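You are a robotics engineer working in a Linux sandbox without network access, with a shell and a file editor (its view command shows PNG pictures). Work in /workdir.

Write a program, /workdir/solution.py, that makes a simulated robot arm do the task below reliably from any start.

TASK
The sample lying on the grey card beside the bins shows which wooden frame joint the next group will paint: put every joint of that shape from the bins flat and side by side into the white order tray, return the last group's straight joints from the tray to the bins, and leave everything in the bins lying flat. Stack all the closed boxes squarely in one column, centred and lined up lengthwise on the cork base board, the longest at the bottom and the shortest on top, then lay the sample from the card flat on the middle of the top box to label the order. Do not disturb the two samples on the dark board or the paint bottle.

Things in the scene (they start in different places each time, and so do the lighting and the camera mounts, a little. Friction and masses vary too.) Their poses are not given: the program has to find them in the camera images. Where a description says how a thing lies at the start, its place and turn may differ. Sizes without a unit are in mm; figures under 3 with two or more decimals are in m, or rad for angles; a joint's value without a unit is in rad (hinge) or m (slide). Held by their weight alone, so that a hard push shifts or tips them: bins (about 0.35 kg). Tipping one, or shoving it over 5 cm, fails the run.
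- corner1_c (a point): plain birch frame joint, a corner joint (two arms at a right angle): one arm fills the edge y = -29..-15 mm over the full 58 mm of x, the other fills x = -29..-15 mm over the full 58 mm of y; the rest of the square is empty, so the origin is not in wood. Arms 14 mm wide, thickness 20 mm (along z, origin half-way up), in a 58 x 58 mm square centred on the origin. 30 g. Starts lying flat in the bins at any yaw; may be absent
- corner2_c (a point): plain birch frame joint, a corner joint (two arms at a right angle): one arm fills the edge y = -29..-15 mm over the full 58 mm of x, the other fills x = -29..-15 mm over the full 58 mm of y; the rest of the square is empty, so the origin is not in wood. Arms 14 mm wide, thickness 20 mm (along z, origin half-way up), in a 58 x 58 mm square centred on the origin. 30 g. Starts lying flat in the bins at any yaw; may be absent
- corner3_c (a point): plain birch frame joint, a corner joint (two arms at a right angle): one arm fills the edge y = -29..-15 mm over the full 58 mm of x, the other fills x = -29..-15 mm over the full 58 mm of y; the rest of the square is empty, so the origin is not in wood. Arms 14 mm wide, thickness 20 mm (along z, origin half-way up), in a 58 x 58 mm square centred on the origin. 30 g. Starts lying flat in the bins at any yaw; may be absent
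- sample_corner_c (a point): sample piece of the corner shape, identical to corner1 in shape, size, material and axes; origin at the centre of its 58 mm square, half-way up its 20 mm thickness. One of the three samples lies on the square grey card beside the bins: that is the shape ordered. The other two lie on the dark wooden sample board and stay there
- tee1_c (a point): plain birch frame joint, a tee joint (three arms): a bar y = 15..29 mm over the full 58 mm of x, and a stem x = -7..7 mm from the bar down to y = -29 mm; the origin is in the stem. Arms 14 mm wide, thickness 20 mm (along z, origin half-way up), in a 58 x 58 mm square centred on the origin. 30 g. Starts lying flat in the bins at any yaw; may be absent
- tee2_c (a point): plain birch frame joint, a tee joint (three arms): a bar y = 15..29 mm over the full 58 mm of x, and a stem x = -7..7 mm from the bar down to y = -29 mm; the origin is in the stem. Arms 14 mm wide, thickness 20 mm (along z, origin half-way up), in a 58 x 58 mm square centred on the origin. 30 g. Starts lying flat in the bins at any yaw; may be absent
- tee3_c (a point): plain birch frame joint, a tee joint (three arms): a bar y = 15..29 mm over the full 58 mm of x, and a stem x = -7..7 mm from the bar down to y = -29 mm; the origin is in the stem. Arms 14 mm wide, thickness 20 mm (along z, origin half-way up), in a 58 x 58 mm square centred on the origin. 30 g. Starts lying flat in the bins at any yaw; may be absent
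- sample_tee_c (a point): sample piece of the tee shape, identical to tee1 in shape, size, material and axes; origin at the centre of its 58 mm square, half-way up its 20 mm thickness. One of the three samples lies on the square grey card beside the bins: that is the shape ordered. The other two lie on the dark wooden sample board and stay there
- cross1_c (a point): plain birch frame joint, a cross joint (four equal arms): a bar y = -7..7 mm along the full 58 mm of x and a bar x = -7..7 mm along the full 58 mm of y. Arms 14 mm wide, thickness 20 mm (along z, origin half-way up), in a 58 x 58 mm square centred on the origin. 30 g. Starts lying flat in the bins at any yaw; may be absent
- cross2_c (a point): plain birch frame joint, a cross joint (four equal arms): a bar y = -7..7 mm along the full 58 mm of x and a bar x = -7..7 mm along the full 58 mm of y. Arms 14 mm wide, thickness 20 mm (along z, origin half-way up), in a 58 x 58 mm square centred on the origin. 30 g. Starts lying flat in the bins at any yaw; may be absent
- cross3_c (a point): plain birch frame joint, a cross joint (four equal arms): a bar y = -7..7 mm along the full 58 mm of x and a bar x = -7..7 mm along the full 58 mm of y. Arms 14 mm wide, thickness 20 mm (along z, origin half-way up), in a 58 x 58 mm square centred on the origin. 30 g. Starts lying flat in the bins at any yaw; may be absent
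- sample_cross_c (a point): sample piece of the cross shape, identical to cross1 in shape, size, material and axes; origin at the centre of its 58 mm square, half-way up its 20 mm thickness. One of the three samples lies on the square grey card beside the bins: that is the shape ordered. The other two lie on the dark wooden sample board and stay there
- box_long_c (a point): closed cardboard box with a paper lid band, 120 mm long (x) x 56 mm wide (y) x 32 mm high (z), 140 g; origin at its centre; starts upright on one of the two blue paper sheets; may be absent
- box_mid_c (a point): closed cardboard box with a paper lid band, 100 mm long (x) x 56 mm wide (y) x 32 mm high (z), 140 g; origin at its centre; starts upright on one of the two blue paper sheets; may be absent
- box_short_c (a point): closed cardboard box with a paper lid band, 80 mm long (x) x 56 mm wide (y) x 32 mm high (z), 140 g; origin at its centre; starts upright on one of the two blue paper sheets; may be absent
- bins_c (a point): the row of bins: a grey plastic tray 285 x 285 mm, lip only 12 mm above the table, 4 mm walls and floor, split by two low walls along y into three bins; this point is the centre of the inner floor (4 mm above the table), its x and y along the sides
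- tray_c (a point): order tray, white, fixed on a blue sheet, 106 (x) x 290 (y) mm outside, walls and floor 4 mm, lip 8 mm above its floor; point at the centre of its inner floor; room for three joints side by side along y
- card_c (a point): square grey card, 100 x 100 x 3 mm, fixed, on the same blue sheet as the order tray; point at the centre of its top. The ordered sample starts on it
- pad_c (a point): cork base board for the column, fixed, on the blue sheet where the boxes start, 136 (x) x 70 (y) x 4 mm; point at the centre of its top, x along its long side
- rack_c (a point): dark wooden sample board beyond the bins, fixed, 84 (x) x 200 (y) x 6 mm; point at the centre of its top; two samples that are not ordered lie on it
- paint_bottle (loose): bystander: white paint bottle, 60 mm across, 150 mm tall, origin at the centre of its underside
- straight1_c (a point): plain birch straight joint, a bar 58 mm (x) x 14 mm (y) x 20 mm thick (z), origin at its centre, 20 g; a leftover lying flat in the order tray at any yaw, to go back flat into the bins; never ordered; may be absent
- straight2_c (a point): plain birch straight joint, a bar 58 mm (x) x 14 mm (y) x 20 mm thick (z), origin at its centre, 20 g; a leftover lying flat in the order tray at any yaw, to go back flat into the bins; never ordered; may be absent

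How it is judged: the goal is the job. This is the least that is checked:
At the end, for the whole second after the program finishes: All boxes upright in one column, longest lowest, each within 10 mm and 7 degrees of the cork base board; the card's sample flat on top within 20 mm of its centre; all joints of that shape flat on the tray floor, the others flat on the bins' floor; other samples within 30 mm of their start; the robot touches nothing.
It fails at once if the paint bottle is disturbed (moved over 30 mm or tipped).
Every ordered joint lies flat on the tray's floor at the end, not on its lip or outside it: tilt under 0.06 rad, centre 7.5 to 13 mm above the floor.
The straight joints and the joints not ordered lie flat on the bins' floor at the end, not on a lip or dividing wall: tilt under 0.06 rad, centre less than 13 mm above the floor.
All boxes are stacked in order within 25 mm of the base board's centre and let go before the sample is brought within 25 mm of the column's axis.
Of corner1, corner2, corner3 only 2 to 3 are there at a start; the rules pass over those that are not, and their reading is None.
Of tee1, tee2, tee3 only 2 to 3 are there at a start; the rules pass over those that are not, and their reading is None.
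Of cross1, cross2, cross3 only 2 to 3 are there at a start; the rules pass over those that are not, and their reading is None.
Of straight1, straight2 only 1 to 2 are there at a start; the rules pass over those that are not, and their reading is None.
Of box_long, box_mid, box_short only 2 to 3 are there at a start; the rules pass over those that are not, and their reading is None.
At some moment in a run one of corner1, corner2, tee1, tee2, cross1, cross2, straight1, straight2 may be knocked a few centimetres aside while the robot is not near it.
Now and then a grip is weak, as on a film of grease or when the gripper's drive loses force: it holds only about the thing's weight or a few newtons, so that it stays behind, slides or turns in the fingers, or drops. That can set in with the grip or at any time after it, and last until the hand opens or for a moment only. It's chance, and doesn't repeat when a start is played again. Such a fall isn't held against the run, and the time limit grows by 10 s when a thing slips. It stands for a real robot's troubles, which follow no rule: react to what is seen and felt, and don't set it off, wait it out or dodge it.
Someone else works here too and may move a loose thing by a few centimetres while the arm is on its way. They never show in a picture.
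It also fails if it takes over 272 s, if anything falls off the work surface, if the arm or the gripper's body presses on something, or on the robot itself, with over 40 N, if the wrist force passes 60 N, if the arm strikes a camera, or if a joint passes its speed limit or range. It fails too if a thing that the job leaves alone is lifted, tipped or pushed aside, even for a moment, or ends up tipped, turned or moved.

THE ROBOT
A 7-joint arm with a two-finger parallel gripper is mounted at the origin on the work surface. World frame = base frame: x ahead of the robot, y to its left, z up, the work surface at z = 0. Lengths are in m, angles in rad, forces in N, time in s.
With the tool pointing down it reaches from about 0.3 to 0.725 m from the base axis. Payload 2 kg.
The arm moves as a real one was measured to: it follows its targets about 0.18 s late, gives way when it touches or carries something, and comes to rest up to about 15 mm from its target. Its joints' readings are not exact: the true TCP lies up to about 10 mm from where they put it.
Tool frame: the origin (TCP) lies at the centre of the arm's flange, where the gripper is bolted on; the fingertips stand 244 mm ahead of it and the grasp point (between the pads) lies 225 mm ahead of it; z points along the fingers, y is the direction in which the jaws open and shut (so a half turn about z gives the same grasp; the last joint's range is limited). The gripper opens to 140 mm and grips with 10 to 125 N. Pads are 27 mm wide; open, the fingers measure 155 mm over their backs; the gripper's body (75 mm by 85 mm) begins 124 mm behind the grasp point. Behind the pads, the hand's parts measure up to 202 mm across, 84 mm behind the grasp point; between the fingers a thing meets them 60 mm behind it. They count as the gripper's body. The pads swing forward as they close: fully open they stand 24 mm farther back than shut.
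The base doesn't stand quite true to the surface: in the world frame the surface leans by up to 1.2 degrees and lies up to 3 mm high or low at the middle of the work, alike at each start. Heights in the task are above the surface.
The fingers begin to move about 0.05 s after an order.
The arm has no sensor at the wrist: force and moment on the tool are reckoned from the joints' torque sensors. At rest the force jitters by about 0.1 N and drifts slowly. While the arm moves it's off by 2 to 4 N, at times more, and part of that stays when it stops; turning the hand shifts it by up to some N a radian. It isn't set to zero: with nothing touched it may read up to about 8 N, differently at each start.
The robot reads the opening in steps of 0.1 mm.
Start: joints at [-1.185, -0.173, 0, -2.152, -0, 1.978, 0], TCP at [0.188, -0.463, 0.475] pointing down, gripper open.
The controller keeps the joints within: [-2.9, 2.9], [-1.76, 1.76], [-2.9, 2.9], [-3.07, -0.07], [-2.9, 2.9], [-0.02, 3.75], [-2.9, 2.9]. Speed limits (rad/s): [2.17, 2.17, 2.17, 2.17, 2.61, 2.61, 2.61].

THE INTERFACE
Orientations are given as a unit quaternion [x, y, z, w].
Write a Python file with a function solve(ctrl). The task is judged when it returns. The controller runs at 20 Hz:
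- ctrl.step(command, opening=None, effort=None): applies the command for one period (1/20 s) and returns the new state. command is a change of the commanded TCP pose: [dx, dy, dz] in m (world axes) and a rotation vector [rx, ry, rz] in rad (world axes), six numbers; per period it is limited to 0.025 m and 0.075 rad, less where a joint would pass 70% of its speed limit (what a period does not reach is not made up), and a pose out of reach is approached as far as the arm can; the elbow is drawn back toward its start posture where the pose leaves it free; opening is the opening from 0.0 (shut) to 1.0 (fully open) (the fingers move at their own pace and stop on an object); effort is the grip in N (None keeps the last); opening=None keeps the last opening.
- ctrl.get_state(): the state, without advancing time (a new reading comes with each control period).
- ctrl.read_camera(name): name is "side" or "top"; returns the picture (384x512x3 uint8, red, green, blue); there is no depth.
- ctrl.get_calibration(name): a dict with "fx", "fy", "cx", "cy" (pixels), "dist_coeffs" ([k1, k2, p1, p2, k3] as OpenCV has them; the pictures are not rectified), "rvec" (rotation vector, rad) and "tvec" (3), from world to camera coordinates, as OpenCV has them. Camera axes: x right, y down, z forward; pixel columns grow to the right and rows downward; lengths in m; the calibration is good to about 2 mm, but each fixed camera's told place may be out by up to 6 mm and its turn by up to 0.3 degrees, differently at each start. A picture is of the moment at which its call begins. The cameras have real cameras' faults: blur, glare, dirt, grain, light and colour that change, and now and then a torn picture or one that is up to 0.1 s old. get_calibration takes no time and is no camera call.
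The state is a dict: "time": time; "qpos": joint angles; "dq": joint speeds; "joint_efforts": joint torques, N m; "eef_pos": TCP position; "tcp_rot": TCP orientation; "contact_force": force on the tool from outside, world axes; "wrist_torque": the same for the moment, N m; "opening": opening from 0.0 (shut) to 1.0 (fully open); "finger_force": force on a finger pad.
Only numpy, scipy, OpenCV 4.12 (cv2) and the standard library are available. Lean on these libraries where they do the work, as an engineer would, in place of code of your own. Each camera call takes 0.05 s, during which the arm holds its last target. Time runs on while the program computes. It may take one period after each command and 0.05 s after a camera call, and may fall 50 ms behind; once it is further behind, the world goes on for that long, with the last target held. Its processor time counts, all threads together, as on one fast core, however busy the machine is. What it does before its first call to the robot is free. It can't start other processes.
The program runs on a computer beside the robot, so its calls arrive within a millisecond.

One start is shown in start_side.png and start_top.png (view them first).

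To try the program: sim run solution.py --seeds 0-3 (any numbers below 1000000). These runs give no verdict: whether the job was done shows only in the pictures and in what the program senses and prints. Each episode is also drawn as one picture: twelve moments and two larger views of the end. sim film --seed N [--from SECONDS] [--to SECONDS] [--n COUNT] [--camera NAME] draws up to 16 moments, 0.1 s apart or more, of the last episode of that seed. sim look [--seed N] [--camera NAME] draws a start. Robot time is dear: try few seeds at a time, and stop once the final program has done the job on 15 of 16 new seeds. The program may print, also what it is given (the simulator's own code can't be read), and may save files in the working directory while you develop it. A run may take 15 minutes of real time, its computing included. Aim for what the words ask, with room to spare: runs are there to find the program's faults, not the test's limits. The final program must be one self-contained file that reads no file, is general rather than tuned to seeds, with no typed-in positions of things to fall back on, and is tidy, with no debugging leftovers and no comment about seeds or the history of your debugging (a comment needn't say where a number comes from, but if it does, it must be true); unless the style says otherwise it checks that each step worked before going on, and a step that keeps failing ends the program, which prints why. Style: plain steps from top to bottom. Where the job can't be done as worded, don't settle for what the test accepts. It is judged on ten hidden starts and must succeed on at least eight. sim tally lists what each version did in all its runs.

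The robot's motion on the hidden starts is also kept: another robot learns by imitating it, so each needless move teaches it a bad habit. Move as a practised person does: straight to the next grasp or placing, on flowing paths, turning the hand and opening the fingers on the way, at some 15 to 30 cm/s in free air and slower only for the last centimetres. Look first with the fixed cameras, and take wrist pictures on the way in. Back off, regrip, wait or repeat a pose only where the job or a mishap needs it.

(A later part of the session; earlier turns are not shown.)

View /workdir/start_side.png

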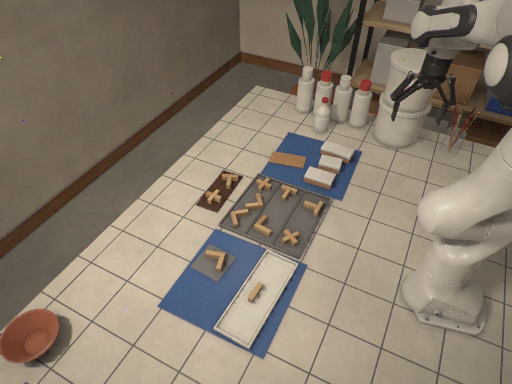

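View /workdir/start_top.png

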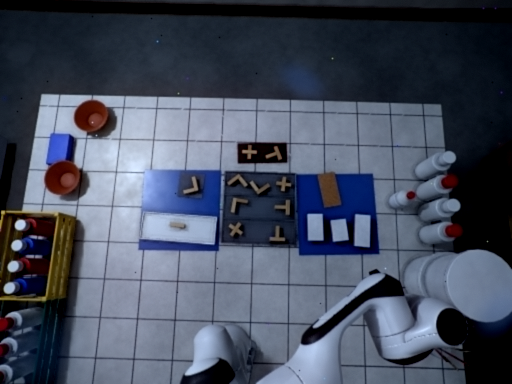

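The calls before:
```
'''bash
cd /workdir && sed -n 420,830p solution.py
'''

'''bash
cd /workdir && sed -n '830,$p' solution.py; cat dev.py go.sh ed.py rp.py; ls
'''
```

```text
        layers = layers.astype(float)
        levels = np.linalg.solve(layers.T @ layers + 1e-3 * np.eye(layers.shape[1]), layers.T @ self.data)
        return self.data - layers @ levels, levels

    def residual(self, thing):
        """What is left once each face and the ground are given their best level."""
        faces = draw(self.camera, thing, self.origin, self.size)[self.use]
        left, self.levels = self.unexplained(np.c_[faces, self.ground * (1 - faces.sum(1, keepdims=True))])
        if thing.kind in LANES:
            left = self.level_out(left)
        return left / self.spread

    def level_out(self, values):
        """Take away the slow changes of light across a large patch."""
        image = np.zeros(self.use.shape + (2,), np.float32)
        image[self.use] = np.c_[values, np.ones_like(values)]
        total, count = cv2.blur(image, (13, 13))[self.use].T
        return values - total / count

    def match(self, thing):
        """The share of the patch's contrast that the thing explains, from 0 to 1."""
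        return 1 - (self.residual(thing) ** 2).sum()


def refine(views, thing, others, rounds=3, free=False):
    """Fit x, y and yaw (if free: all six coordinates).  Returns the thing and its match in each camera."""
    def moved(change):
        if free:
            return thing.at(thing.pos + change[:3] * MM, Rotation.from_rotvec(change[3:] * MM / radius).as_matrix() @ thing.rot)
        return thing.at(thing.pos + [change[0] * MM, change[1] * MM, 0], turn(change[2] * MM / radius) @ thing.rot)

    def residual(change):
        trial = moved(change)
        return np.concatenate([weight * patch.residual(trial) for weight, patch in zip(weights, patches)])

    radius = np.abs(thing.blocks).max()
    for _ in range(rounds):
        patches = [patch for patch in (Patch(view, thing, others) for view in views) if patch.seen > 0.3]
        if not patches:
            break
        weights = [np.sqrt(patch.seen / (1.03 - patch.match(thing))) for patch in patches]
        fit = least_squares(residual, np.zeros(6 if free else 3), lambda c: approx_fprime(c, residual, 0.8),
                            x_scale=3.0, max_nfev=5, ftol=0.01)
        thing = moved(fit.x)
        if np.abs(fit.x).max() < 2:
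            break
    return thing, {patch.camera.name: patch.match(thing) for patch in patches}


def search(views, kinds, grid, floor, known, within=None):
    """Correlate upright poses over a grid.  Returns, for each kind, maps of the best score and its yaw."""
    joints = kinds[0] in JOINTS
    stamp = Grid((0, 0), grid.res * np.ceil((0.054 if joints else 0.084) / grid.res), grid.res)
    centre = grid.point((np.array(grid.size) - 1) / 2, floor + MM * SHAPES[kinds[0]][0][5])
    span = (int((0.06 if joints else 0.11) / grid.res) | 1,) * 2
    evidence = []
    for view in views:
        camera = view.camera
        taken = np.zeros(view.free.shape, np.uint8)
        for other in known:
            fill(taken, camera.project(other.corners()), 1)
        layers = np.dstack([np.maximum(view.wood, -0.06) if joints else view.solid, view.free * (1 - grow(taken, 1))])
        feature, use = cv2.split(camera.rectify(layers, grid, centre[2]))
        use = np.float32(use > 0.9)
        if within is not None:
            use *= fill(np.zeros_like(use), grid.pixel(camera.onto_plane(within.corners(), centre[2])), 1)
        if use.sum() > 100:
            share = cv2.blur(use, span) + 1e-3
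            feature = use * (feature - cv2.blur(use * feature, span) / share)
            evidence.append((camera, feature / np.sqrt(cv2.blur(feature ** 2, span) / share + 0.015 ** 2)))
    scores = {}
    for kind in kinds:
        best, best_yaw = np.zeros(grid.size[::-1], np.float32), np.zeros(grid.size[::-1])
        for yaw in np.radians(np.arange(0, 360 / SYMMETRY[kind], 12 if joints else 10)):
            corners = Thing(kind, centre, turn(yaw)).corners()
            score = np.zeros_like(best)
            for camera, votes in evidence:
                shape = fill(np.zeros(stamp.size, np.uint8), stamp.pixel(camera.onto_plane(corners, centre[2]) - centre), 1)
                rim = grow(shape, 3) - shape
                if not joints:
                    shape = shape - cv2.erode(shape, np.ones((9, 9)))
                template = np.float32(shape / shape.sum() - rim / rim.sum()) * np.sqrt(shape.sum() * grid.res ** 2 / 1.5e-3)
                score += cv2.filter2D(votes, -1, template, borderType=cv2.BORDER_CONSTANT) / len(evidence)
            best_yaw[score > best] = yaw
            best = np.maximum(best, score)
        scores[kind] = (best, best_yaw)
    return scores


def proposals(views, kinds, grid, floor, known, allowed, within=None):
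    """Upright things at the peaks of the search whose centres are allowed, best first."""
    found = []
    for kind, (score, yaw) in search(views, kinds, grid, floor, known, within).items():
        for row, column in np.argwhere((score == cv2.dilate(score, np.ones((7, 7)))) & (score > 0.7)):
            thing = Thing(kind, grid.point((column, row), floor + MM * SHAPES[kind][0][5]), turn(yaw[row, column]))
            thing.score = score[row, column]
            found.append(thing)
    return [thing for thing in sorted(found, key=lambda t: -t.score)[:150] if allowed(thing.pos)]


def gap_between(a, b):
    """The distance in plan between two things; negative if they overlap."""
    if np.linalg.norm(a.pos - b.pos) > 0.2:
        return 0.06
    return min(b.distance(a.rim()).min(), a.distance(b.rim()).min())


def find_all(views, kinds, grid, floor, known, allowed, most, within=None):
    """Find up to `most` things that do not overlap, each as the kind that fits the pictures best."""
    waiting, rivals = proposals(views, kinds, grid, floor, known, allowed, within), []
    while waiting and len(rivals) < most:
        first = waiting[0]
        group = [first] + [t for t in waiting[1:] if np.linalg.norm(t.pos - first.pos) < 0.025 and t.score > 0.85 * first.score]
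        rivals.append(group[:3])
        waiting = [t for t in waiting if t not in group and gap_between(t, first) > -3 * MM]
    found = []
    for group in rivals:
        others = known + found + [g[0] for g in rivals[rivals.index(group) + 1:] if g[0].score > 0.6 * group[0].score]
        thing, match = max((refine(views, rough, others + ([within] if within else []), 1) for rough in group), key=lambda fit: sum(fit[1].values()))
        if match and max(match.values()) > 0.72:
            thing.usual.update(match)
            found.append(thing)
    return found


def find_container(kind, floor, edges, allowed):
    """The pose at which a container's rim best follows the maps of its near, far, right and left edges."""
    nx, ny = (int(round(MM * half / WORK_AREA.res)) for half in SHAPES[kind][0][1:4:2])
    middle, best = (np.array(WORK_AREA.size) - 1) / 2, (-np.inf,)
    for degrees in range(-12, 13, 2):
        warp = cv2.getRotationMatrix2D(tuple(middle), degrees, 1)
        near, far, right, left, where = (cv2.warpAffine(np.float32(m), warp, WORK_AREA.size) for m in (*edges, allowed))
        near, far = (np.roll(cv2.blur(m, (1, 2 * ny + 1)), n, 1) for m, n in ((near, nx), (far, -nx)))
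        right, left = (np.roll(cv2.blur(m, (2 * nx + 1, 1)), n, 0) for m, n in ((right, ny), (left, -ny)))
        _, value, _, pixel = cv2.minMaxLoc(near + far + np.minimum(near, far) + right + left, np.uint8(where > 0.5))
        if value > best[0]:
            best = (value, cv2.invertAffineTransform(warp) @ [*pixel, 1], np.radians(degrees))
    return Thing(kind, WORK_AREA.point(best[1], floor), turn(best[2]))


def blobs(mask, least_area, z):
    """The patches of a mask of the work area as flat rectangles, largest first."""
    found = []
    for contour in cv2.findContours(np.uint8(mask), cv2.RETR_EXTERNAL, cv2.CHAIN_APPROX_SIMPLE)[0]:
        centre, (length, width), degrees = cv2.minAreaRect(contour)
        if length < width:
            length, width, degrees = width, length, degrees + 90
        x, y = (np.array([length, width]) + 1) * WORK_AREA.res / 2
        if 4 * x * y > least_area:
            found.append(Thing("flat", WORK_AREA.point(centre, z), turn(np.radians(degrees)), np.array([[-x, x, -y, y, -z, 0]])))
    return sorted(found, key=lambda t: -t.blocks[0, 1] * t.blocks[0, 3])


def find_furniture(views):
    """The two sheets, the cork board, the bins and the tray."""
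    side, top = (cv2.split(v.camera.rectify(np.dstack([v.warmth, v.light, v.free, v.blueness]), WORK_AREA, 6 * MM))
                 for v in views)
    weight = 0.55 * (side[2] > 0.99)

    def blend(from_side, from_top, low=0):
        return np.float32(weight * np.clip(from_side, low, 1) + (1 - weight) * np.clip(from_top, low, 1))

    def change(image, axis):
        return np.roll(image, -1, axis) + np.roll(image, -2, axis) - np.roll(image, 1, axis) - np.roll(image, 2, axis)

    blue = blend(side[0] / np.percentile(side[0][::3, ::3], 10), top[3] / np.percentile(top[3][::3, ::3], 90))
    paper = cv2.morphologyEx(np.uint8(blue > 0.6), cv2.MORPH_OPEN, np.ones((3, 3)))
    sheets = blobs(cv2.morphologyEx(paper, cv2.MORPH_CLOSE, np.ones((1, 45))), 0.03, SHEET)[:2]
    warm = cv2.morphologyEx(np.uint8(blend(side[0] / 0.2, top[0] / 0.3) > 0.33), cv2.MORPH_OPEN, np.ones((11, 11)))
    boards = [b for b in blobs(warm, 0.006, SHEET + 4 * MM) if any(s.distance(b.pos) < 0 for s in sheets)]
    if len(sheets) < 2 or not boards:
        raise Failure("the blue sheets and the cork board are not all in sight")
    board = min(boards, key=lambda b: np.abs(b.blocks[0, :4] - MM * np.array(SHAPES["cork"][0][:4])).sum())
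    box_sheet, tray_sheet = sorted(sheets, key=lambda s: s.distance(board.pos))

    shades = [np.log(cv2.morphologyEx(maps[1], cv2.MORPH_CLOSE, np.ones((5, 5))) + 0.05) for maps in (side, top)]
    brighter_x, brighter_y = (blend(*(np.tanh(change(shade, axis) / 0.3) for shade in shades), low=-1) for axis in (1, 0))
    bluer_y = change(blue, 0) / 2
    x, y, _ = np.moveaxis(WORK_AREA.point(np.stack(np.meshgrid(*map(np.arange, WORK_AREA.size)), -1), 0), 2, 0)
    right, left = sorted(sheet.pos[1] for sheet in sheets)
    edges = (-brighter_x, brighter_x, np.maximum(-brighter_y, -bluer_y), np.maximum(brighter_y, bluer_y))
    bins = find_container("bins", 4 * MM, edges, (y > right + 0.24) & (y < left - 0.24))
    edges = (brighter_x, -brighter_x, np.maximum(-bluer_y, 0), np.maximum(bluer_y, 0))
    on_sheet = (np.abs(x - tray_sheet.pos[0]) < 0.15) & (np.abs(y - tray_sheet.pos[1]) < 0.025)
    tray = find_container("tray", SHEET + 4 * MM, edges, on_sheet)
    return box_sheet, tray_sheet, Thing("cork", board.pos, board.rot), bins, tray


def find_bottles(view):
    """Plan positions of the paint bottles, by their red caps."""
    red, green, blue = cv2.split(view.camera.rectify(view.rgb, WORK_AREA, 0.145))
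    caps = cv2.morphologyEx(np.uint8((red > 1.5 * green + 10) & (green < 1.3 * blue + 10)), cv2.MORPH_OPEN, np.ones((3, 3)))
    return [cap.pos for cap in blobs(caps, 1e-4, 0.145) if cap.blocks[0, 1] < 0.025]


def find_fingertips(view, backdrop, flange, gap):
    """How far the fingertips in a side picture are, in plan, from where `flange` puts them; None if unclear."""
    camera, (pads, links) = view.camera, finger_hulls(flange, gap)
    tip = flange[:3, 3] + (TIP - pad_retreat(gap)) * flange[:3, 2]
    origin = np.round(camera.project(tip)) - 40
    shape = soften(fill(np.zeros((320, 320), np.uint8), (camera.project(pads) - origin + 0.5) * 4 - 0.5, 255), (80, 80), camera.blur)
    above = fill(np.zeros((80, 80), np.uint8), camera.project(links) - origin, 1)
    rows, columns = np.nonzero(grow(shape > 0.5, 2) > grow(above, 1))
    if len(rows) < 40:
        return None
    finger, shift = shape[rows, columns][None, :, None], np.zeros(2)
    for step in (1.0, 0.2):
        shifts = shift + step * np.array(list(itertools.product(range(-4, 5), repeat=2)))
        pixels = np.float32(origin + np.c_[columns, rows] + shifts[:, None])
        now, before = (cv2.remap(image, pixels, None, cv2.INTER_LINEAR) for image in (view.rgb, backdrop))
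        known, before = before[..., 3:] > 0.99, before[..., :3]

        def dot(a, b):
            return (known * a * b).sum(1, dtype=float)
        # In each colour: now = dark * finger + gain * ground, against now = gain * before.
        ground = (1 - finger) * before
        ff, fg, gg, fn, gn = dot(finger, finger), dot(finger, ground), dot(ground, ground), dot(finger, now), dot(ground, now)
        dark, gain = (gg * fn - fg * gn) / (ff * gg - fg ** 2 + 1), (ff * gn - fg * fn) / (ff * gg - fg ** 2 + 1)
        left = (dot(now, now) - dark * fn - gain * gn).sum(1)
        without = (dot(now, now) - dot(before, now) ** 2 / (dot(before, before) + 1)).sum(1)
        plausible = (gain.mean(1) > 0.55) & (dark.sum(1) < 0.85 * (gain * before.mean(1)).sum(1)) & (known.mean((1, 2)) > 0.6)
        score = plausible * (1 - left / (without + 1))
        shift = shifts[score.argmax()]
    if score.max() < 0.75:
        return None
    return (camera.locate(camera.project(tip) + shift, tip[2]) - tip)[:2]


# ---------------------------------------------------------------- the arm

def hand_rotation(yaw, tilt):
    """Fingers down, turned by yaw and tilted about the jaws' axis."""
    c, s = np.cos(tilt), np.sin(tilt)
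    return turn(yaw) @ np.array([[c, 0, s], [0, -1, 0], [s, 0, -c]])


def hand_angles(rot):
    return np.arctan2(rot[0, 1], -rot[1, 1]), np.arctan2(rot[2, 0], -rot[2, 2])


class Arm:
    """Leads the fingertips along a route of poses (x, y, z, yaw, tilt), rounding its corners.

    A lead point runs along the route at constant speeds; a moving average of it is the
    reference.  The command leads the reference by what friction will hold the arm back, and
    gentle feedback on the joint readings takes out the rest.
    """
    SMOOTHING = np.convolve(np.ones(6), np.ones(5)) / 30
    LAG, GAIN, INTEGRAL_GAIN, TURN_SPEED = 0.21, 0.45, 1.0, 1.0
    # Stiffness of the joints and of the tool, and joint friction, fitted to recorded motion.
    JOINT_SPRING, TOOL_SPRING = np.diag([41, 26, 42, 22, 38, 23, 10]), np.diag([390] * 3 + [15] * 3)
    FRICTION = np.array([0.62, 1.08, 0.4, 1.15, 1.05, 0.44, 0.53])

    def __init__(self, ctrl):
        self.ctrl, self.sightings, self.hand_eye = ctrl, [], np.zeros((3, 2))
        self.forces, self.past = deque(maxlen=12), deque(maxlen=10)
        self.read(ctrl.get_state())
        self.sent = self.state["eef_pos"], Rotation.from_quat(self.state["tcp_rot"])
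        self.trim, self.sliding = np.zeros(6), np.zeros(7)
        self.order, self.guard, self.bumped = (None, None), None, False
        self.lead = np.r_[self.pos, hand_angles(self.rot)]
        self.halt()

    def read(self, state):
        self.state, self.gap, self.frames = state, state["opening"] * STROKE, link_frames(state["qpos"])
        self.rot = self.frames[6, :3, :3]
        tip = self.frames[6, :3, 3] + TIP * self.rot[:, 2]
        self.offset = np.r_[np.r_[1, tip[0] - 0.5, tip[1]] @ self.hand_eye, 0]
        self.frames[:, :3, 3] += self.offset
        self.pos = tip + self.offset

    def learn(self, tip, offset):
        """Refit the offset between the arm and the cameras, a plane over the table, to one more sighting."""
        if np.linalg.norm(offset) > 12 * MM:
            return
        self.sightings.append((1, tip[0] - 0.5, tip[1], *offset))
        places, offsets = np.hsplit(np.array(self.sightings), [3])
        prior = np.diag((1.2 * MM / np.array([2.5 * MM, 0.003, 0.003])) ** 2)
        expected = np.median(np.r_[offsets, [[0, 0]]], 0)
        for _ in range(4):
            weighted = places.T / (1 + ((offsets - expected) ** 2).sum(1) / (2.5 * MM) ** 2)
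            self.hand_eye = np.linalg.solve(prior + weighted @ places, weighted @ offsets)
            expected = places @ self.hand_eye

    def halt(self):
        """Stay where the hand is."""
        yaw, tilt = hand_angles(self.rot)
        self.lead = np.r_[self.pos, self.lead[3] + wrap(yaw - self.lead[3]), tilt]
        self.route, self.trail = deque(), deque([self.lead] * len(self.SMOOTHING), maxlen=len(self.SMOOTHING))
        self.past.extend([np.r_[self.state["time"], self.lead]] * self.past.maxlen)

    def follow(self, route):
        self.route, self.guard, self.bumped = deque(route), None, False

    def grip(self, gap, force=None):
        self.order = (gap / STROKE, force)

    def duration(self, start, end, speed):
        return max(np.linalg.norm((end - start)[:3]) / speed, np.abs(end - start)[3:].max() / self.TURN_SPEED)

    @property
    def time_left(self):
        starts = [self.lead] + [pose for pose, _ in self.route]
        return sum(self.duration(start, *leg) for start, leg in zip(starts, self.route))

    @property
    def arrived(self):
        return not self.route and np.allclose(self.trail[0], self.lead, atol=1e-5)

    @property
    def speed(self):
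        tip_velocity = sum(dq * np.cross(f[:3, 2], self.pos - f[:3, 3]) for dq, f in zip(self.state["dq"], self.frames))
        return np.linalg.norm(tip_velocity)

    def watch_for_contact(self):
        if self.guard is None:
            self.guard = np.median(self.forces) + CONTACT_FORCE

    def advance(self):
        """Move the lead on by one period; returns the reference and its rate of change."""
        left, before = PERIOD, self.SMOOTHING @ np.array(self.trail)
        while self.route and left > 0:
            needed = self.duration(self.lead, *self.route[0])
            if needed <= left:
                self.lead = self.route.popleft()[0]
            else:
                self.lead = self.lead + (self.route[0][0] - self.lead) * left / needed
            left -= needed
        self.trail.append(self.lead)
        reference = self.SMOOTHING @ np.array(self.trail)
        self.past.append(np.r_[self.state["time"], reference])
        return reference, (reference - before) / PERIOD

    def drag(self, rate):
        """How far friction holds the hand back when the reference moves at this rate."""
        axes, origins = self.frames[:, :3, 2], self.frames[:, :3, 3]
        jacobian = np.r_[np.cross(axes, origins[6] - origins).T, axes.T]
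        inverse = np.linalg.pinv(jacobian)
        spin = np.array([0, 0, rate[3]]) - rate[4] * self.rot[:, 1]
        elbow_return = -0.66 * self.state["qpos"][2] * (np.eye(7) - inverse @ jacobian)[2]
        speeds = inverse @ np.r_[rate[:3] - np.cross(spin, TIP * axes[6]), spin] + elbow_return
        self.sliding = np.clip(self.sliding + speeds * PERIOD / 0.003, -1, 1)
        stiffness = self.JOINT_SPRING + jacobian.T @ self.TOOL_SPRING @ jacobian
        give = jacobian @ np.linalg.solve(stiffness, self.FRICTION * self.sliding)
        return np.r_[give[:3] + np.cross(give[3:], TIP * axes[6]), give[3:]]

    def tick(self):
        """One control period."""
        self.read(self.ctrl.get_state())
        if self.state["time"] > TIME_LIMIT:
            raise Failure("out of time")
        if self.state["time"] - self.past[-1][0] > 1.5 * PERIOD:
            # Make up for the period that a picture took, so that the pace stays even.
            self.advance()
            self.past[-1][0] -= PERIOD
        reference, rate = self.advance()
        past = np.array(self.past).T
        due = np.array([np.interp(self.state["time"] - self.LAG, past[0], column) for column in past[1:]])
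        self.error = np.r_[due[:3] - self.pos, Rotation.from_matrix(hand_rotation(*due[3:]) @ self.rot.T).as_rotvec()]
        calm = 1 / (1 + (self.speed / 0.04) ** 2)
        self.trim = np.clip(self.trim + calm * self.INTEGRAL_GAIN * PERIOD * self.error, -TRIM_LIMIT, TRIM_LIMIT)
        push = self.trim + self.GAIN * self.error + self.drag(rate)

        # The wanted pose, as the controller's uncalibrated readings would have it.
        told = Rotation.from_quat(self.state["tcp_rot"])
        rot = Rotation.from_rotvec(push[3:]) * Rotation.from_matrix(hand_rotation(*reference[3:]) @ self.rot.T) * told
        tip = reference[:3] + push[:3] - self.pos + self.state["eef_pos"] + told.apply([0, 0, TIP])
        move, spin = tip - rot.apply([0, 0, TIP]) - self.sent[0], (rot * self.sent[1].inv()).as_rotvec()
        move, spin = (v * min(1, most / (np.linalg.norm(v) + 1e-12)) for v, most in ((move, 0.022), (spin, 0.06)))
        self.sent = self.sent[0] + move, Rotation.from_rotvec(spin) * self.sent[1]
        self.read(self.ctrl.step(np.r_[move, spin], *self.order))
        self.forces.append(self.state["contact_force"][2])
        if self.guard is not None and min(self.forces[-1], self.forces[-2]) > self.guard:
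            self.halt()
            self.guard, self.bumped = None, True

    def finish(self):
        while not self.arrived:
            self.tick()

    def move_fingers(self, gap, force=None):
        """Open or close gently, and wait until the fingers have stopped."""
        asked, gaps = self.gap, [self.gap]
        while len(gaps) < 4 or (abs(gaps[-1] - gaps[-2]) > 0.3 * MM and len(gaps) < 40):
            asked += np.clip(gap - asked, -FINGER_SPEED * PERIOD, FINGER_SPEED * PERIOD)
            self.grip(asked, force)
            self.tick()
            gaps.append(self.gap)
        self.grip(gap, force)


# ---------------------------------------------------------------- what is on the table

class Scene:
    """Finds everything at the start, and keeps track of the loose things while the arm works."""

    def __init__(self, ctrl, arm):
        self.ctrl, self.arm, self.held = ctrl, arm, None
        self.cameras = {name: Camera(name, ctrl.get_calibration(name)) for name in ("side", "top")}
        views = self.still_views()
        register(views)
        self.box_sheet, self.tray_sheet, cork, bins, tray = find_furniture(views)
        sheets, res = [self.box_sheet, self.tray_sheet], 3 * MM
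        self.joints = find_all(views, ORDERABLE, Grid(bins.pos, 0.16, res), bins.pos[2], [], lambda p: bins.distance(p) < -0.02, 9)
        self.joints += find_all(views, ("straight",), Grid(tray.pos, (0.08, 0.17), res), tray.pos[2], [],
                                lambda p: tray.distance(p) < -0.008, 2)
        samples = find_all(views, ORDERABLE, Grid(self.tray_sheet.pos, 0.18, res), CARD_TOP, self.joints,
                           lambda p: self.tray_sheet.distance(p) < -0.01 and tray.distance(p) > 0.025, 1)
        self.boxes = find_all(views, BOXES, Grid(self.box_sheet.pos, 0.19, res), SHEET, [cork],
                              lambda p: self.box_sheet.distance(p) < -0.015, 3, self.box_sheet)
        self.boxes.sort(key=lambda box: BOXES.index(box.kind))
```

```text
        self.boxes.sort(key=lambda box: BOXES.index(box.kind))
        self.cork, self.bins, self.tray = (refine(views, t, sheets + self.joints + self.boxes)[0] for t in (cork, bins, tray))
        self.bottles = find_bottles(views[1])

        kinds = [thing.kind for thing in self.joints + self.boxes]
        if not (samples and all(2 <= kinds.count(kind) <= 3 for kind in ORDERABLE) and "straight" in kinds
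                and 2 <= len(self.boxes) == len({box.kind for box in self.boxes})):
            raise Failure(f"the pictures show {len(samples)} sample and an impossible set of things: {kinds}")
        self.sample, self.card_centre = samples[0], samples[0].pos
        self.loose, self.fixed = self.joints + self.boxes + samples, sheets + [self.cork]
        self.backdrop = np.dstack([views[0].rgb, views[0].free])

    def hidden(self, name):
        return arm_shadow(self.cameras[name], self.arm.frames, self.arm.gap, self.held is not None)

    def still_views(self):
        """Both cameras, each as the median of three pictures."""
        pictures = {name: [] for name in self.cameras}
        for _, name in itertools.product(range(3), self.cameras):
            pictures[name].append(self.ctrl.read_camera(name))
        return [View(self.cameras[name], np.median(np.float32(pictures[name]), 0), self.hidden(name)) for name in pictures]

    def others(self, thing):
        return [other for other in self.loose if other is not thing and other is not self.held]

    def around(self, thing):
        """The things whose poses matter for moving this one."""
        column = self.boxes if thing in self.boxes or thing is self.sample else []
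        return [thing] + [t for t in self.others(thing) if t in column or gap_between(t, thing) < 0.035]

    def in_sight(self, name, thing):
        """The share of a thing that a camera can see past the arm."""
        u, v = np.round(self.cameras[name].project(thing.rim())).astype(int).T
        inside = (u >= 0) & (u < 512) & (v >= 0) & (v < 384)
        return (self.hidden(name)[v[inside], u[inside]] == 0).sum() / len(u)

    def floor_under(self, thing):
        """The height of the surface under a thing's middle."""
        levels = [0.0] + [t.pos[2] for t in self.fixed + [self.bins, self.tray] if t.distance(thing.pos) < 0]
        if thing is self.sample or thing.kind == self.sample.kind:
            levels += [CARD_TOP] * int(np.linalg.norm((thing.pos - self.card_centre)[:2]) < 0.04)
        return max(levels + [b.top for b in self.boxes if b.distance(thing.pos) < 0 and b.top < thing.pos[2]])

    def put(self, thing, pos, rot):
        """Note a thing's new pose; the first side picture no longer holds there."""
        known = np.ones(self.backdrop.shape[:2], np.uint8)
        for place in (thing, thing.at(pos, rot)):
            fill(known, self.cameras["side"].project(place.corners()), 0)
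        self.backdrop[..., 3] *= cv2.erode(known, np.ones((3, 3)))
        thing.pos, thing.rot = pos, rot

    def look(self, wanted=(), names=None):
        """Take pictures on the move and bring the loose things up to date.  True if one of them changed."""
        before = [(thing.at(thing.pos, thing.rot), thing.misses > 1) for thing in self.loose]
        if names is None:
            wanted = list(wanted) + [t for t in self.loose if not t.checked and t is not self.held]
            names = ["side"] + ["top"] * any(self.in_sight("side", t) < 0.6 < self.in_sight("top", t) for t in wanted)
        things = self.others(None)
        # Whatever seems to have changed is looked at again, for it may still slide or the picture be torn.
        for _ in range(3):
            views = []
            for name in names:
                self.arm.read(self.ctrl.get_state())
                hidden = self.hidden(name)
                flange, gap, tip, offset = self.arm.frames[6], self.arm.gap, self.arm.pos, self.arm.offset
                views.append(View(self.cameras[name], self.ctrl.read_camera(name), hidden))
                if name == "side" and self.held is None:
                    shift = find_fingertips(views[-1], self.backdrop, flange, gap)
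                    if shift is not None:
                        self.arm.learn(tip, offset[:2] + shift)
                self.arm.tick()
            things = [thing for thing in things if self.track(thing, views, thing in wanted)]
            self.arm.tick()
            if not things:
                break
        return any(displacement(thing, old) > 2.5 * MM or (thing.misses > 1) != lost for thing, (old, lost) in zip(self.loose, before))

    def track(self, thing, views, closely):
        """Check one thing against new pictures.  True if it was not where it was thought to be."""
        others = self.fixed + self.others(thing)
        patches = [(view, Patch(view, thing, others)) for view in views]
        views = [view for view, patch in patches if patch.seen > 0.55]
        if not views:
            return False
        shortfall = min(thing.usual[p.camera.name] - p.match(thing) for view, p in patches if view in views)
        if shortfall < 0.08 and thing.checked and not closely:
            thing.misses = 0
            return False
        fit, match = refine(views, thing, others, 2)
        self.arm.tick()
        if not match or (lying_on(self, thing) and quality(match) < 0.8):
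            return False
        if min(thing.usual[name] - value for name, value in match.items()) > 0.1:
            fit, match = max([(fit, match)] + self.fits_near(thing, views, 0.075), key=lambda f: quality(f[1]))
        moved = displacement(fit, thing) > 3.5 * MM
        if quality(match) < GOOD_MATCH or (moved and not self.rests_flat(thing, fit)):
            thing.misses += 1
            return thing.misses < 2
        if moved or not thing.checked:
            self.put(thing, fit.pos, fit.rot)
        thing.usual.update({name: max(value, 0.75) for name, value in match.items()})
        thing.checked, thing.misses = True, 0
        return moved

    def rests_flat(self, thing, fit):
        """Whether there is room for a thing to lie flat as fitted."""
        on_wall = any(c.distance(fit.rim()).min() < -2 * MM and c.room(fit.rim()) < -2 * MM for c in (self.bins, self.tray))
        level = [t for t in self.others(thing) if t.top > fit.bottom + 5 * MM and t.bottom < fit.top - 5 * MM]
        return not on_wall and all(gap_between(t, fit) > -3 * MM for t in level)

    def find_again(self, thing):
        """Search still pictures for a lost thing, however it now lies.  False if they do not settle it."""
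        views = self.still_views()
        for other in self.others(thing):
            self.track(other, views, False)
        others = self.fixed + self.others(thing)
        fits = [refine(views, thing, others)] + self.fits_near(thing, views, 0.16)
        fit, match = max(fits, key=lambda f: quality(f[1]))
        if quality(match) < min(thing.usual[name] for name in match or ["side"]) - 0.07 or not self.rests_flat(thing, fit):
            if len(match) < 2:
                return False
            leaning, leaning_match = max((refine(views, f, others, 4, free=True) for f, _ in fits), key=lambda f: quality(f[1]))
            if leaning.tilt > 0.08 or abs(leaning.pos[2] - fit.pos[2]) > 4 * MM:
                fit, match = max((fit, match), (leaning, leaning_match), key=lambda f: quality(f[1]))
        if quality(match) < GOOD_MATCH:
            return False
        self.put(thing, fit.pos, fit.rot)
        thing.usual.update({name: max(value, 0.75) for name, value in match.items()})
        thing.checked, thing.misses = True, 0
        return True

    def fits_near(self, thing, views, reach):
        """The best upright fits of a thing within reach of where it was."""
        others, fits, half = self.others(thing), [], thing.blocks[0, 5]
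        floors = [5 * MM] + [box.top for box in self.boxes if box is not thing and box.distance(thing.pos) < 0.02 and thing.bottom > box.top - 0.01]
        for floor in floors:
            known = [t for t in others + [self.cork] if t.top > floor + MM]
            rough = proposals(views, (thing.kind,), Grid(thing.pos, reach + 0.05, 3 * MM), floor, known,
                              lambda p: np.linalg.norm((p - thing.pos)[:2]) < reach)
            self.arm.tick()
            for guess in rough[:2]:
                guess.pos = views[0].camera.onto_plane(guess.pos, self.floor_under(guess) + half)
                fits.append(refine(views, guess, self.fixed + others))
                self.arm.tick()
        return fits


def quality(match):
    return np.mean(list(match.values())) if match else 0.0


def displacement(a, b):
    """The largest move of a thing's outline between two poses, symmetry aside."""
    angle = abs(wrap(a.yaw - b.yaw, 2 * np.pi / SYMMETRY[a.kind])) + abs(a.tilt - b.tilt)
    return max(np.linalg.norm(a.pos - b.pos), angle * a.blocks[0, 1])


# ---------------------------------------------------------------- choosing grasps, spots and routes

Grasp = namedtuple("Grasp", "cost pose gap width held_pos held_rot")


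def finger_marks(inner, outer):
    """Plan outline, in the hand's frame, of the fingers as they move between two openings."""
    y0, y1 = round(inner / 2, 4), round(outer / 2 + PAD_THICK, 4)
    return outline(((-PAD_HALF, PAD_HALF, y0, y1), (-PAD_HALF, PAD_HALF, -y1, -y0)))


def clearance(points, obstacles):
    """The least plan distance from each set of points to the obstacles, up to 3 cm."""
    least = np.full(points.shape[:-2], 0.03)
    low, high = points.reshape(-1, 3).min(0)[:2] - 0.1, points.reshape(-1, 3).max(0)[:2] + 0.1
    for other in obstacles:
        if other.kind in LANES:
            least = np.minimum(least, other.distance(points, first_block=1).min(-1))
        elif (other.pos[:2] > low).all() and (other.pos[:2] < high).all():
            least = np.minimum(least, other.distance(points).min(-1))
    return least


def tightness(distance, enough):
    """A cost that grows as a distance falls below what is enough."""
    return 16 * np.maximum(1 - distance / enough, 0) ** 2 + 30 * (distance < 0.5 * MM)


def wrist_yaws(yaw, pos):
    """The turn of the hand equal to `yaw` that is nearest the middle of the wrist's range, and its cost."""
    bearing = np.arctan2(pos[..., 1], pos[..., 0])
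    twist = wrap(yaw - bearing)
    return bearing + twist, 0.3 * twist ** 2 + 100 * (np.abs(twist) > 2.5)


def bottle_cost(scene, pose, gap):
    hand = np.array([[-0.02, 0.02, -hand_half_width(gap), hand_half_width(gap)]])
    distances = [rectangle_distance((bottle - pose[:3]) @ turn(pose[3]), hand)[0] - 0.03 for bottle in scene.bottles]
    return 1500 * max(5 * MM - min(distances, default=1), 0)


def choose_grasp(scene, thing, spots):
    """The grasp that leaves the fingers most room and needs least turning on the way there and on to a spot."""
    half, floor, grasps = thing.blocks[0, 5], scene.floor_under(thing), []
    normal = thing.rot[:, 2] * np.sign(thing.rot[2, 2])
    obstacles = scene.others(thing) + [scene.bins, scene.tray]
    tops = [other.top for other in obstacles]
    spot = spots[spots[:, 4].argmin()]
    spot_yaws = np.unique(spots[spots[:, 4] < spot[4] + 0.5, 3])
    for x, y, degrees, width, penalty in GRASPS[thing.kind]:
        axis = thing.rot @ turn(np.radians(degrees))[:, 0]
        heading = np.arctan2(axis[1], axis[0])
        # The pads, closing, level the thing along the jaws' axis.
        levelled = Rotation.align_vectors(turn(heading)[:, 0], axis)[0].as_matrix() @ thing.rot
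        middle, width = thing.pos + thing.rot @ [x * MM, y * MM, 0], width * MM
        for depth, margin in itertools.product(*((DEPTHS["box"], MARGINS["box"]) if thing.kind in BOXES else (DEPTHS["joint"], MARGINS["joint"]))):
            gap = min(width + 2 * margin[0] * MM, STROKE)
            lean = np.arctan2(-normal @ turn(heading + np.pi / 2)[:, 0], normal[2])
            tilt = np.clip(lean, -MOST_TILT, MOST_TILT)
            tip = middle + hand_rotation(heading + np.pi / 2, tilt)[:, 2] * (depth[0] * MM - half + pad_retreat(width))
            lowest = tip[2] - pad_retreat(width) - PAD_HALF * abs(np.sin(tilt))
            tip[2] += max(floor + 3 * MM - lowest, 0)
            lowest = max(lowest, floor + 3 * MM)
            frame = turn(heading + np.pi / 2).T
            free = min(thing.distance(finger_marks(gap, gap) @ frame + middle).min(),
                       clearance(finger_marks(width, gap) @ frame + middle, [o for o, top in zip(obstacles, tops) if top > lowest - 1.5 * MM]))
            cost = penalty + depth[1] + margin[1] + tightness(free, 8 * MM) + 40 * axis[2] ** 2
            for flip in (0, 1):
                yaw, twist = wrist_yaws(heading + np.pi / 2 + flip * np.pi, tip)
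                pose = np.r_[tip, yaw, tilt * (1 - 2 * flip)]
                rot = hand_rotation(*pose[3:])
                held_pos, held_rot = rot.T @ (middle - levelled @ [x * MM, y * MM, 0] - tip), rot.T @ levelled
                ends, end_twist = wrist_yaws(spot_yaws + hand_angles(held_rot.T)[0], spot[:3])
                turning = abs(yaw - scene.arm.lead[3]) + twist + (np.abs(ends - yaw) + end_twist).min()
                grasps.append(Grasp(cost + turning + bottle_cost(scene, pose, gap), pose, gap, width, held_pos, held_rot))
    return min(grasps, key=lambda grasp: grasp.cost)


def spread_out(poses, points):
    """The points of a shape at each of many plan poses (x, y, z, yaw)."""
    c, s = np.cos(poses[:, 3:4]), np.sin(poses[:, 3:4])
    x, y = points[:, 0], points[:, 1]
    return poses[:, None, :3] + np.stack([c * x - s * y, s * x + c * y, 0 * c * x], -1)


def spots_on(base, thing, xs, ys, quarter_turns):
    """Upright poses (x, y, z, yaw, cost) of a thing on a base, given in the base's frame."""
    local = np.array(list(itertools.product(xs, ys, [thing.blocks[0, 5]], np.pi / 2 * np.array(quarter_turns), [0])))
    return np.c_[local[:, :3] @ turn(base.yaw).T + base.pos, local[:, 3] + base.yaw, local[:, 4]]


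def crowding(scene, thing, spots, enough):
    """The cost of how close a thing would lie, at each spot, to the other things."""
    rim = outline(tuple(map(tuple, thing.blocks[:, :4])), 12 * MM)
    return tightness(clearance(spread_out(spots, rim), [o for o in scene.others(thing) if o.top > spots[0, 2] - 8 * MM]), enough)


def tray_spots(scene, thing):
    """Square to the tray on its middle line, best at one of three places and next to its fellows."""
    spots = spots_on(scene.tray, thing, [0], np.linspace(-1.2, 1.2, 25) * TRAY_PITCH, range(4))
    along = scene.tray.local(spots[:, :3])[:, 1]
    spots[:, 4] = crowding(scene, thing, spots, 12 * MM) + 350 * np.abs(wrap(along, TRAY_PITCH))
    fellows = [t.pos for t in scene.others(thing) if t.kind == thing.kind and lies_in(scene.tray, t)]
    if fellows:
        spots[:, 4] += 5 * (np.linalg.norm(spots[:, None, :3] - fellows, axis=2).min(1) > 1.5 * TRAY_PITCH)
    return spots


def bin_spots(scene, thing):
    """Along the middle of a bin, well clear of the other joints."""
< truncated lines 268-342 >
...ntainer.room(thing.rim()) > -3 * MM and thing.tilt < 0.1 and thing.pos[2] < container.pos[2] + 13 * MM


def travel(scene, wanted, upset, gap=None):
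    """Follow the route, looking on the way, and bring the fingers to `gap` once they are up.

    Returns False as soon as `upset` holds; it is told whether a look has just shown a change.
    """
    arm = scene.arm
    up = arm.route[0][0][2] - HEADROOM
    last_looks = [1.0, 0.35] if scene.held is None else [1.5]
    next_look = arm.time_left - 0.6
    while not arm.arrived:
        changed = False
        if gap is not None and arm.pos[2] > up:
            arm.grip(gap)
        if len(arm.route) <= 1 and not arm.bumped:
            arm.watch_for_contact()
        if last_looks and arm.time_left < last_looks[0]:
            last_looks.pop(0)
            changed = scene.look(wanted)
        elif last_looks and last_looks[0] + 0.6 < arm.time_left < next_look and scene.held is None:
            changed, next_look = scene.look(), arm.time_left - 1.2
        else:
            arm.tick()
        if upset(changed):
            return False
    return True


def rise(arm, height):
    arm.follow([(np.r_[arm.lead[:2], max(height, arm.lead[2]), arm.lead[3:]], RISE_SPEED)])


def recover(scene, thing):
    """Find a thing that is not where it should be, moving the arm out of the way if it hides it."""
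    arm = scene.arm
    rise(arm, max(t.top for t in scene.loose if t is thing or t.distance(arm.pos) < 0.08) + 0.06)
    for swing in (0.0, -0.7, 0.7, -1.1):
        if swing:
            bearing = np.clip(np.arctan2(thing.pos[1], thing.pos[0]) + swing, -1.35, 1.1)
            aside = np.r_[0.38 * np.cos(bearing), 0.38 * np.sin(bearing), 0.1, np.clip(arm.lead[3], bearing - 1.5, bearing + 1.5), 0]
            arm.follow(route_to(scene, aside)[:-2])
        arm.finish()
        if scene.find_again(thing):
            return
    raise Failure(f"the {thing.kind} cannot be found")


def pick(scene, thing, find_spots):
    """Go to a thing and grip it.  Returns the grasp, or None if the job has to be thought over."""
    arm = scene.arm
    aimed = {t: t.at(t.pos, t.rot) for t in scene.loose}
    stacked = [box for box in scene.boxes if sits_on_column(scene, box)]
    grasp = choose_grasp(scene, thing, find_spots(scene, thing))
    fingers = spread_out(grasp.pose[None], finger_marks(grasp.width, grasp.gap))[0]

    def upset(changed):
        return changed and any(
            t.misses > 1 or (t in stacked and not sits_on_column(scene, t))
            or (displacement(t, aimed[t]) > 2.5 * MM and (t is thing or t.distance(fingers).min() < 4 * MM))
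            for t in scene.around(thing))

    arm.follow(route_to(scene, grasp.pose))
    if not travel(scene, [thing], upset, grasp.gap):
        thing.tries += 0.3
        return None
    thing.tries += 1
    if arm.pos[2] - grasp.pose[2] < 4 * MM or not arm.bumped:
        arm.move_fingers(0, GRIP_FORCE)
        if abs(arm.gap + SQUEEZE - grasp.width) < 2.5 * MM:
            missed_by = (arm.pos - grasp.pose[:3]) @ arm.rot
            return grasp._replace(held_pos=grasp.held_pos - missed_by * [1, 0, 1])
        print(f"the fingers closed to {arm.gap / MM:.0f} mm on the {thing.kind}, not {grasp.width / MM:.0f} mm")
        arm.move_fingers(grasp.gap)
    else:
        print(f"the fingers met something on the way down to the {thing.kind}")
    thing.misses = 2
    return None


def place(scene, thing, grasp, find_spots):
    """Carry the gripped thing to a spot, set it down and let go."""
    arm, scene.held, start = scene.arm, thing, scene.arm.pos

    def dropped():
        return arm.gap + SQUEEZE < grasp.width - 4 * MM

    def upset(changed):
        return dropped() or (changed and any(gap_between(t, goal) < 0.015 and t.top > goal.bottom + 5 * MM for t in scene.others(thing)))

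    arrived = False
    while not (arrived or dropped()):
        pose, goal = choose_spot(scene, thing, grasp, find_spots(scene, thing))
        arm.follow(route_to(scene, pose, pose[2] - goal.bottom))
        arrived = travel(scene, [], upset)
    scene.held, thing.checked = None, False
    thing.usual = {name: min(value, 0.9) for name, value in thing.usual.items()}
    if dropped():
        print(f"the {thing.kind} slipped out of the fingers")
        if np.linalg.norm((arm.pos - start)[:2]) > 0.01:
            scene.put(thing, np.r_[arm.pos[:2], thing.blocks[0, 5] + 5 * MM], goal.rot)
        thing.misses = 2
        return
    for _ in range(2):
        arm.tick()
    arm.move_fingers(grasp.width + 2 * LET_GO)
    scene.put(thing, goal.pos, goal.rot)
    rise(arm, goal.top + HEADROOM)
    arm.tick()


def transfer(scene, thing, find_spots):
    """One try at moving a thing.  The caller judges by the pictures whether it needs another."""
    if thing.tries >= MOST_TRIES:
        raise Failure(f"the {thing.kind} is still not in its place after {MOST_TRIES} tries")
    lost = [t for t in scene.around(thing) if t.misses > 1]
    if lost:
        recover(scene, lost[0])
    elif grasp := pick(scene, thing, find_spots):
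        place(scene, thing, grasp, find_spots)


# ---------------------------------------------------------------- the job

def home(scene, thing):
    """How to find the spots for a thing that is not, or not yet, for the column."""
    if thing is scene.sample:
        return card_spots
    return sheet_spots if thing in scene.boxes else tray_spots if thing.kind == scene.sample.kind else bin_spots


def stray_joints(scene):
    return [t for t in scene.joints if not lies_in(scene.tray if t.kind == scene.sample.kind else scene.bins, t)]


def sits_on_column(scene, thing):
    x, y, z, yaw, _ = column_spots(scene, thing)[0]
    lined_up = thing is scene.sample or abs(wrap(thing.yaw - yaw, np.pi)) < np.radians(5)
    near = np.linalg.norm(thing.pos[:2] - [x, y]) < (13 if thing is scene.sample else 7.5) * MM
    return near and lined_up and abs(thing.pos[2] - z) < 6 * MM and thing.tilt < 0.1


def lying_on(scene, thing):
    """The things that rest on this one, or on those."""
    return [t for t in scene.others(thing) if t.pos[2] > thing.pos[2] + 6 * MM and gap_between(t, thing) < -2 * MM
            and (t.tilt > 0.1 or t.bottom > thing.top - 5 * MM)]


def sort_joints(scene):
    """Ordered joints into the tray, straight ones into the bins: the nearest one for which there is room goes next."""
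    while strays := stray_joints(scene):
        cramped = {kind: home(scene, t)(scene, t)[:, 4].min() for kind, t in {t.kind: t for t in strays}.items()}
        joint = min(strays, key=lambda t: np.linalg.norm(t.pos - scene.arm.lead[:3]) + 0.3 * cramped[t.kind])
        joint = max([joint] + lying_on(scene, joint), key=lambda t: t.pos[2])
        transfer(scene, joint, home(scene, joint))


def stack_boxes(scene):
    """The boxes onto the cork board, longest first; whatever is in a box's way is first set aside."""
    while waiting := [box for box in scene.boxes if not sits_on_column(scene, box)]:
        box = waiting[0]
        x, y, z, yaw, _ = column_spots(scene, box)[0]
        site, below = box.at((x, y, z), turn(yaw)), scene.boxes[:scene.boxes.index(box)]
        in_the_way = lying_on(scene, box) + [t for t in scene.others(box)
                                             if t not in below and t.top > site.bottom + 5 * MM and gap_between(t, site) < 5 * MM]
        if in_the_way:
            thing = max(in_the_way, key=lambda t: t.pos[2])
            transfer(scene, thing, home(scene, thing))
        else:
            transfer(scene, box, column_spots)


def label_column(scene):
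    """The sample onto the top box, provided that the column stands as it should."""
    while not sits_on_column(scene, scene.sample):
        stack_boxes(scene)
        transfer(scene, scene.sample, column_spots)


def all_in_place(scene):
    """Lift the hand clear and check the whole table with both cameras."""
    rise(scene.arm, max(t.top for t in scene.loose) + 0.08)
    scene.arm.finish()
    scene.look(names=("side", "top"))
    for thing in scene.loose:
        if thing.misses > 1 or not thing.checked:
            recover(scene, thing)
    return not stray_joints(scene) and all(sits_on_column(scene, t) for t in scene.boxes + [scene.sample])


def solve(ctrl):
    try:
        scene = Scene(ctrl, Arm(ctrl))
        print(f"ordered: {scene.sample.kind}")
        for _ in range(MOST_TRIES):
            sort_joints(scene)
            stack_boxes(scene)
            label_column(scene)
            if all_in_place(scene):
                print("done: everything is in its place")
                return
        raise Failure("the last check keeps finding things out of place")
    except Failure as reason:
        print(f"stopped: {reason}")
"""Development wrapper: runs solution.py and records what it sensed and believed."""
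import os,pickle,time,traceback,numpy as np
S={'__name__':'sol'}
exec(compile(open('solution.py').read(),'solution.py','exec'),S)
class Rec:
    def __init__(s,c): s.c=c;s.log=[];s.pics=[];s.ev=[]
    def get_state(s): return s.c.get_state()
    def get_calibration(s,n): return s.c.get_calibration(n)
    def read_camera(s,n):
        st=s.c.get_state();im=s.c.read_camera(n);sc=G.get('scene')
        s.pics.append((n,st,im,[(t.kind,t.pos,t.rot,t is sc.held) for t in sc.loose] if sc and hasattr(sc,'loose') else None));return im
    def step(s,cmd,o=None,e=None):
        st=s.c.step(cmd,o,e);a=G['arm'];s.log.append((st,np.array(cmd),a.lead,a.error,a.trim,a.pos,a.offset,len(a.route),a.guard));return st
G={}
def hook(owner,name,after):
    f=owner[name] if isinstance(owner,dict) else getattr(owner,name)
    def g(*a,**k):
        pre=after(None,a,None);r=f(*a,**k);after(r,a,pre or True);return r
    owner.__setitem__(name,g) if isinstance(owner,dict) else setattr(owner,name,g)
def say(*a): G['rec'].ev.append('%6.2f '%G['rec'].get_state()['time']+' '.join(str(x) for x in a))
S['print']=lambda *a:(say('PRINT',*a),print('%.1f'%G['rec'].get_state()['time'],*a))
mm=lambda v:np.round(np.array(v)*1e3,1)
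def h_arm(r,a,pre): G['arm']=a[0]
def h_scene(r,a,pre): G['scene']=a[0]
def h_track(r,a,pre):
    t=a[1]
    if not pre: return (t.at(t.pos,t.rot),t.checked,t.misses)
    if r or not pre[1] and t.checked or t.misses>pre[2]: say('  track',t.kind,mm(t.pos),'d',mm(t.pos-pre[0].pos),'dyaw %.1f'%np.degrees(S['wrap'](t.yaw-pre[0].yaw)),'miss',t.misses,'first' if not pre[1] else '',[v.camera.name for v in a[2]],{k:round(float(v),2) for k,v in t.usual.items()})
def h_pick(r,a,pre):
    if not pre: say('pick',a[1].kind,mm(a[1].pos),'tilt %.2f'%a[1].tilt)
    elif r: say('  got w',mm(G['arm'].gap),'gap',mm(r.gap),'cost %.1f'%r.cost,'err',mm(G['arm'].pos-r.pose[:3]),'yaw %.2f'%r.pose[3],'yawerr %.1f'%np.degrees(G['arm'].error[5]),'off',mm(G['arm'].offset[:2]),len(G['arm'].sightings),'bump' if G['arm'].bumped else '')
def h_fing(r,a,pre):
    if not pre and a[1]>0: say('  open at err',mm(a[0].error[:3]),np.degrees(a[0].error[3:]).round(1),'z',mm(a[0].pos[2]),'bump' if a[0].bumped else '')
def h_rec(r,a,pre):
    say('recover' if not pre else '  recovered',a[1].kind,mm(a[1].pos),'tilt %.2f'%a[1].tilt,a[1].usual)
hook(S['Arm'],'__init__',h_arm);hook(S['Scene'],'__init__',h_scene);hook(S['Scene'],'track',h_track);hook(S,'pick',h_pick);hook(S['Arm'],'move_fingers',h_fing);hook(S,'recover',h_rec)
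def solve(ctrl):
    rec=G['rec']=Rec(ctrl);cal={n:ctrl.get_calibration(n) for n in('side','top')}
    try: S['solve'](rec)
    except Exception: print(traceback.format_exc())
    sc=G['scene'];end={n:[ctrl.read_camera(n) for i in range(3)] for n in cal}
    key='%05d'%(int(abs(cal['side']['rvec'][0])*1e7)%100000);print('key',key)
    os.makedirs('r',exist_ok=True)
    things=[(t.kind,t.pos,t.rot,t.blocks) for t in getattr(sc,'loose',[])+getattr(sc,'fixed',[])+([sc.bins,sc.tray] if hasattr(sc,'bins') else [])]
    pickle.dump(dict(cal=cal,log=rec.log,pics=rec.pics,end=end,state=ctrl.get_state(),things=things,sight=G['arm'].sightings,cams={n:(c.rot,c.shift) for n,c in sc.cameras.items()}),open(f'r/{key}.pkl','wb'))
    open(f'r/{key}.txt','w').write('\n'.join(rec.ev)+'\n')
#!/bin/bash
sim run ${2:-dev.py} --seeds $1 > last.txt; cat last.txt | grep -v -e '^  printed' -e ' key ' | sed 's/(forces smoothed.*limit)//'; python3 ren.py
import re,sys
def swap(fn,name,new):
    s=open(fn).read()
    m=re.search(r'^( *)(def|class) %s\b.*?(?=^\1(def |class |@|# ---|[A-Z_]+ = )|^(def |class |# ---|[A-Z_]+ = )|\Z)'%name,s,re.S|re.M)
    gap='\n\n\n' if not m.group(1) or not s[m.end():].startswith(' ') else '\n\n'
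    s=s[:m.start()]+(new.strip('\n')+gap if new.strip() else '')+s[m.end():]
    open(fn,'w').write(s.rstrip('\n')+'\n')
def rep(fn,a,b,n=1):
    s=open(fn).read(); assert s.count(a)==n,(s.count(a),a); open(fn,'w').write(s.replace(a,b))
import pickle,numpy as np,cv2,sys
import solution as S
from solution import *
np.set_printoptions(precision=2,suppress=True,linewidth=200)
def load(k):
    D=pickle.load(open(f'r/{k}.pkl','rb'));D['cam']={}
    for n in D['cal']: c=D['cam'][n]=Camera(n,D['cal'][n]);c.set_pose(*D['cams'][n])
    D['T']=[Thing(k,p,r,b) for k,p,r,b in D['things']];return D
def view(D,i,held=False):
    n,st,im,th=D['pics'][i];c=D['cam'][n];fr=link_frames(st['qpos'])
    off=min(D['log'],key=lambda l:abs(l[0]['time']-st['time']))[6];fr[:,:3,3]+=off
    return View(c,im,arm_shadow(c,fr,st['opening']*.14,bool(th and any(t[3] for t in th))))
def at(D,t,n='side'): return min((i for i,p in enumerate(D['pics']) if p[0]==n),key=lambda i:abs(D['pics'][i][1]['time']-t))
def crop(D,i,P,r=30,z=7,things=None,feat=False):
    v=view(D,i);c=v.camera;u=np.round(c.project(np.array(P))).astype(int);o=u-r
    src=v.rgb*(.75+.25*v.free[...,None]) if not feat else np.dstack([128+400*v.warmth]*3)
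    im=cv2.resize(cv2.getRectSubPix(np.uint8(np.clip(src*(1 if feat else 1.25),0,255)),(2*r+1,)*2,(float(u[0]),float(u[1]))),None,fx=z,fy=z,interpolation=cv2.INTER_CUBIC)
    th=D['pics'][i][3]
    for t in (things if things is not None else [Thing(*a[:3]) for a in th or [] if not a[3]]):
        q=(c.project(t.corners())-o+.5)*z-.5;ax=np.abs(t.rot[2]).argmax()
        for b in q: cv2.polylines(im,[np.round(b[FACES[ax][int(t.rot[2,ax]>0)]]).astype(np.int32)],True,(0,255,0))
    cv2.putText(im,'%s %.2f'%(c.name,D['pics'][i][1]['time']),(3,14),0,.5,(255,0,0));return im
def sheet(ims,fn='o.png',n=4):
    ims=list(ims)
    while len(ims)%n: ims.append(ims[0]*0)
    cv2.imwrite(fn,np.vstack([np.hstack(ims[i:i+n]) for i in range(0,len(ims),n)])[...,::-1])
a1.py
a2.py
a3.py
a4.py
a5.py
a6.py
a7.py
calib.py
d
dev.py
dyn.npy
dyn0.npy
dyn1.npy
e
e1.py
ed.py
exp1.py
exp2.py
f0.pkl
f1.pkl
ffit.py
fing.py
fsim.py
g.png
g0.png
g1.png
go.sh
ident.py
kin.py
last.txt
o.png
o0.png
o1.png
o2.png
o3.png
p1.py
pics
pl.png
plot.py
probe.py
r
ren.py
rp.py
solution.py
start_side.png
start_top.png
t1.py
t2.py
t3.py
t4.py
tiles.py
tune.py
v.py
v2.py
v3.py
v4.py
```

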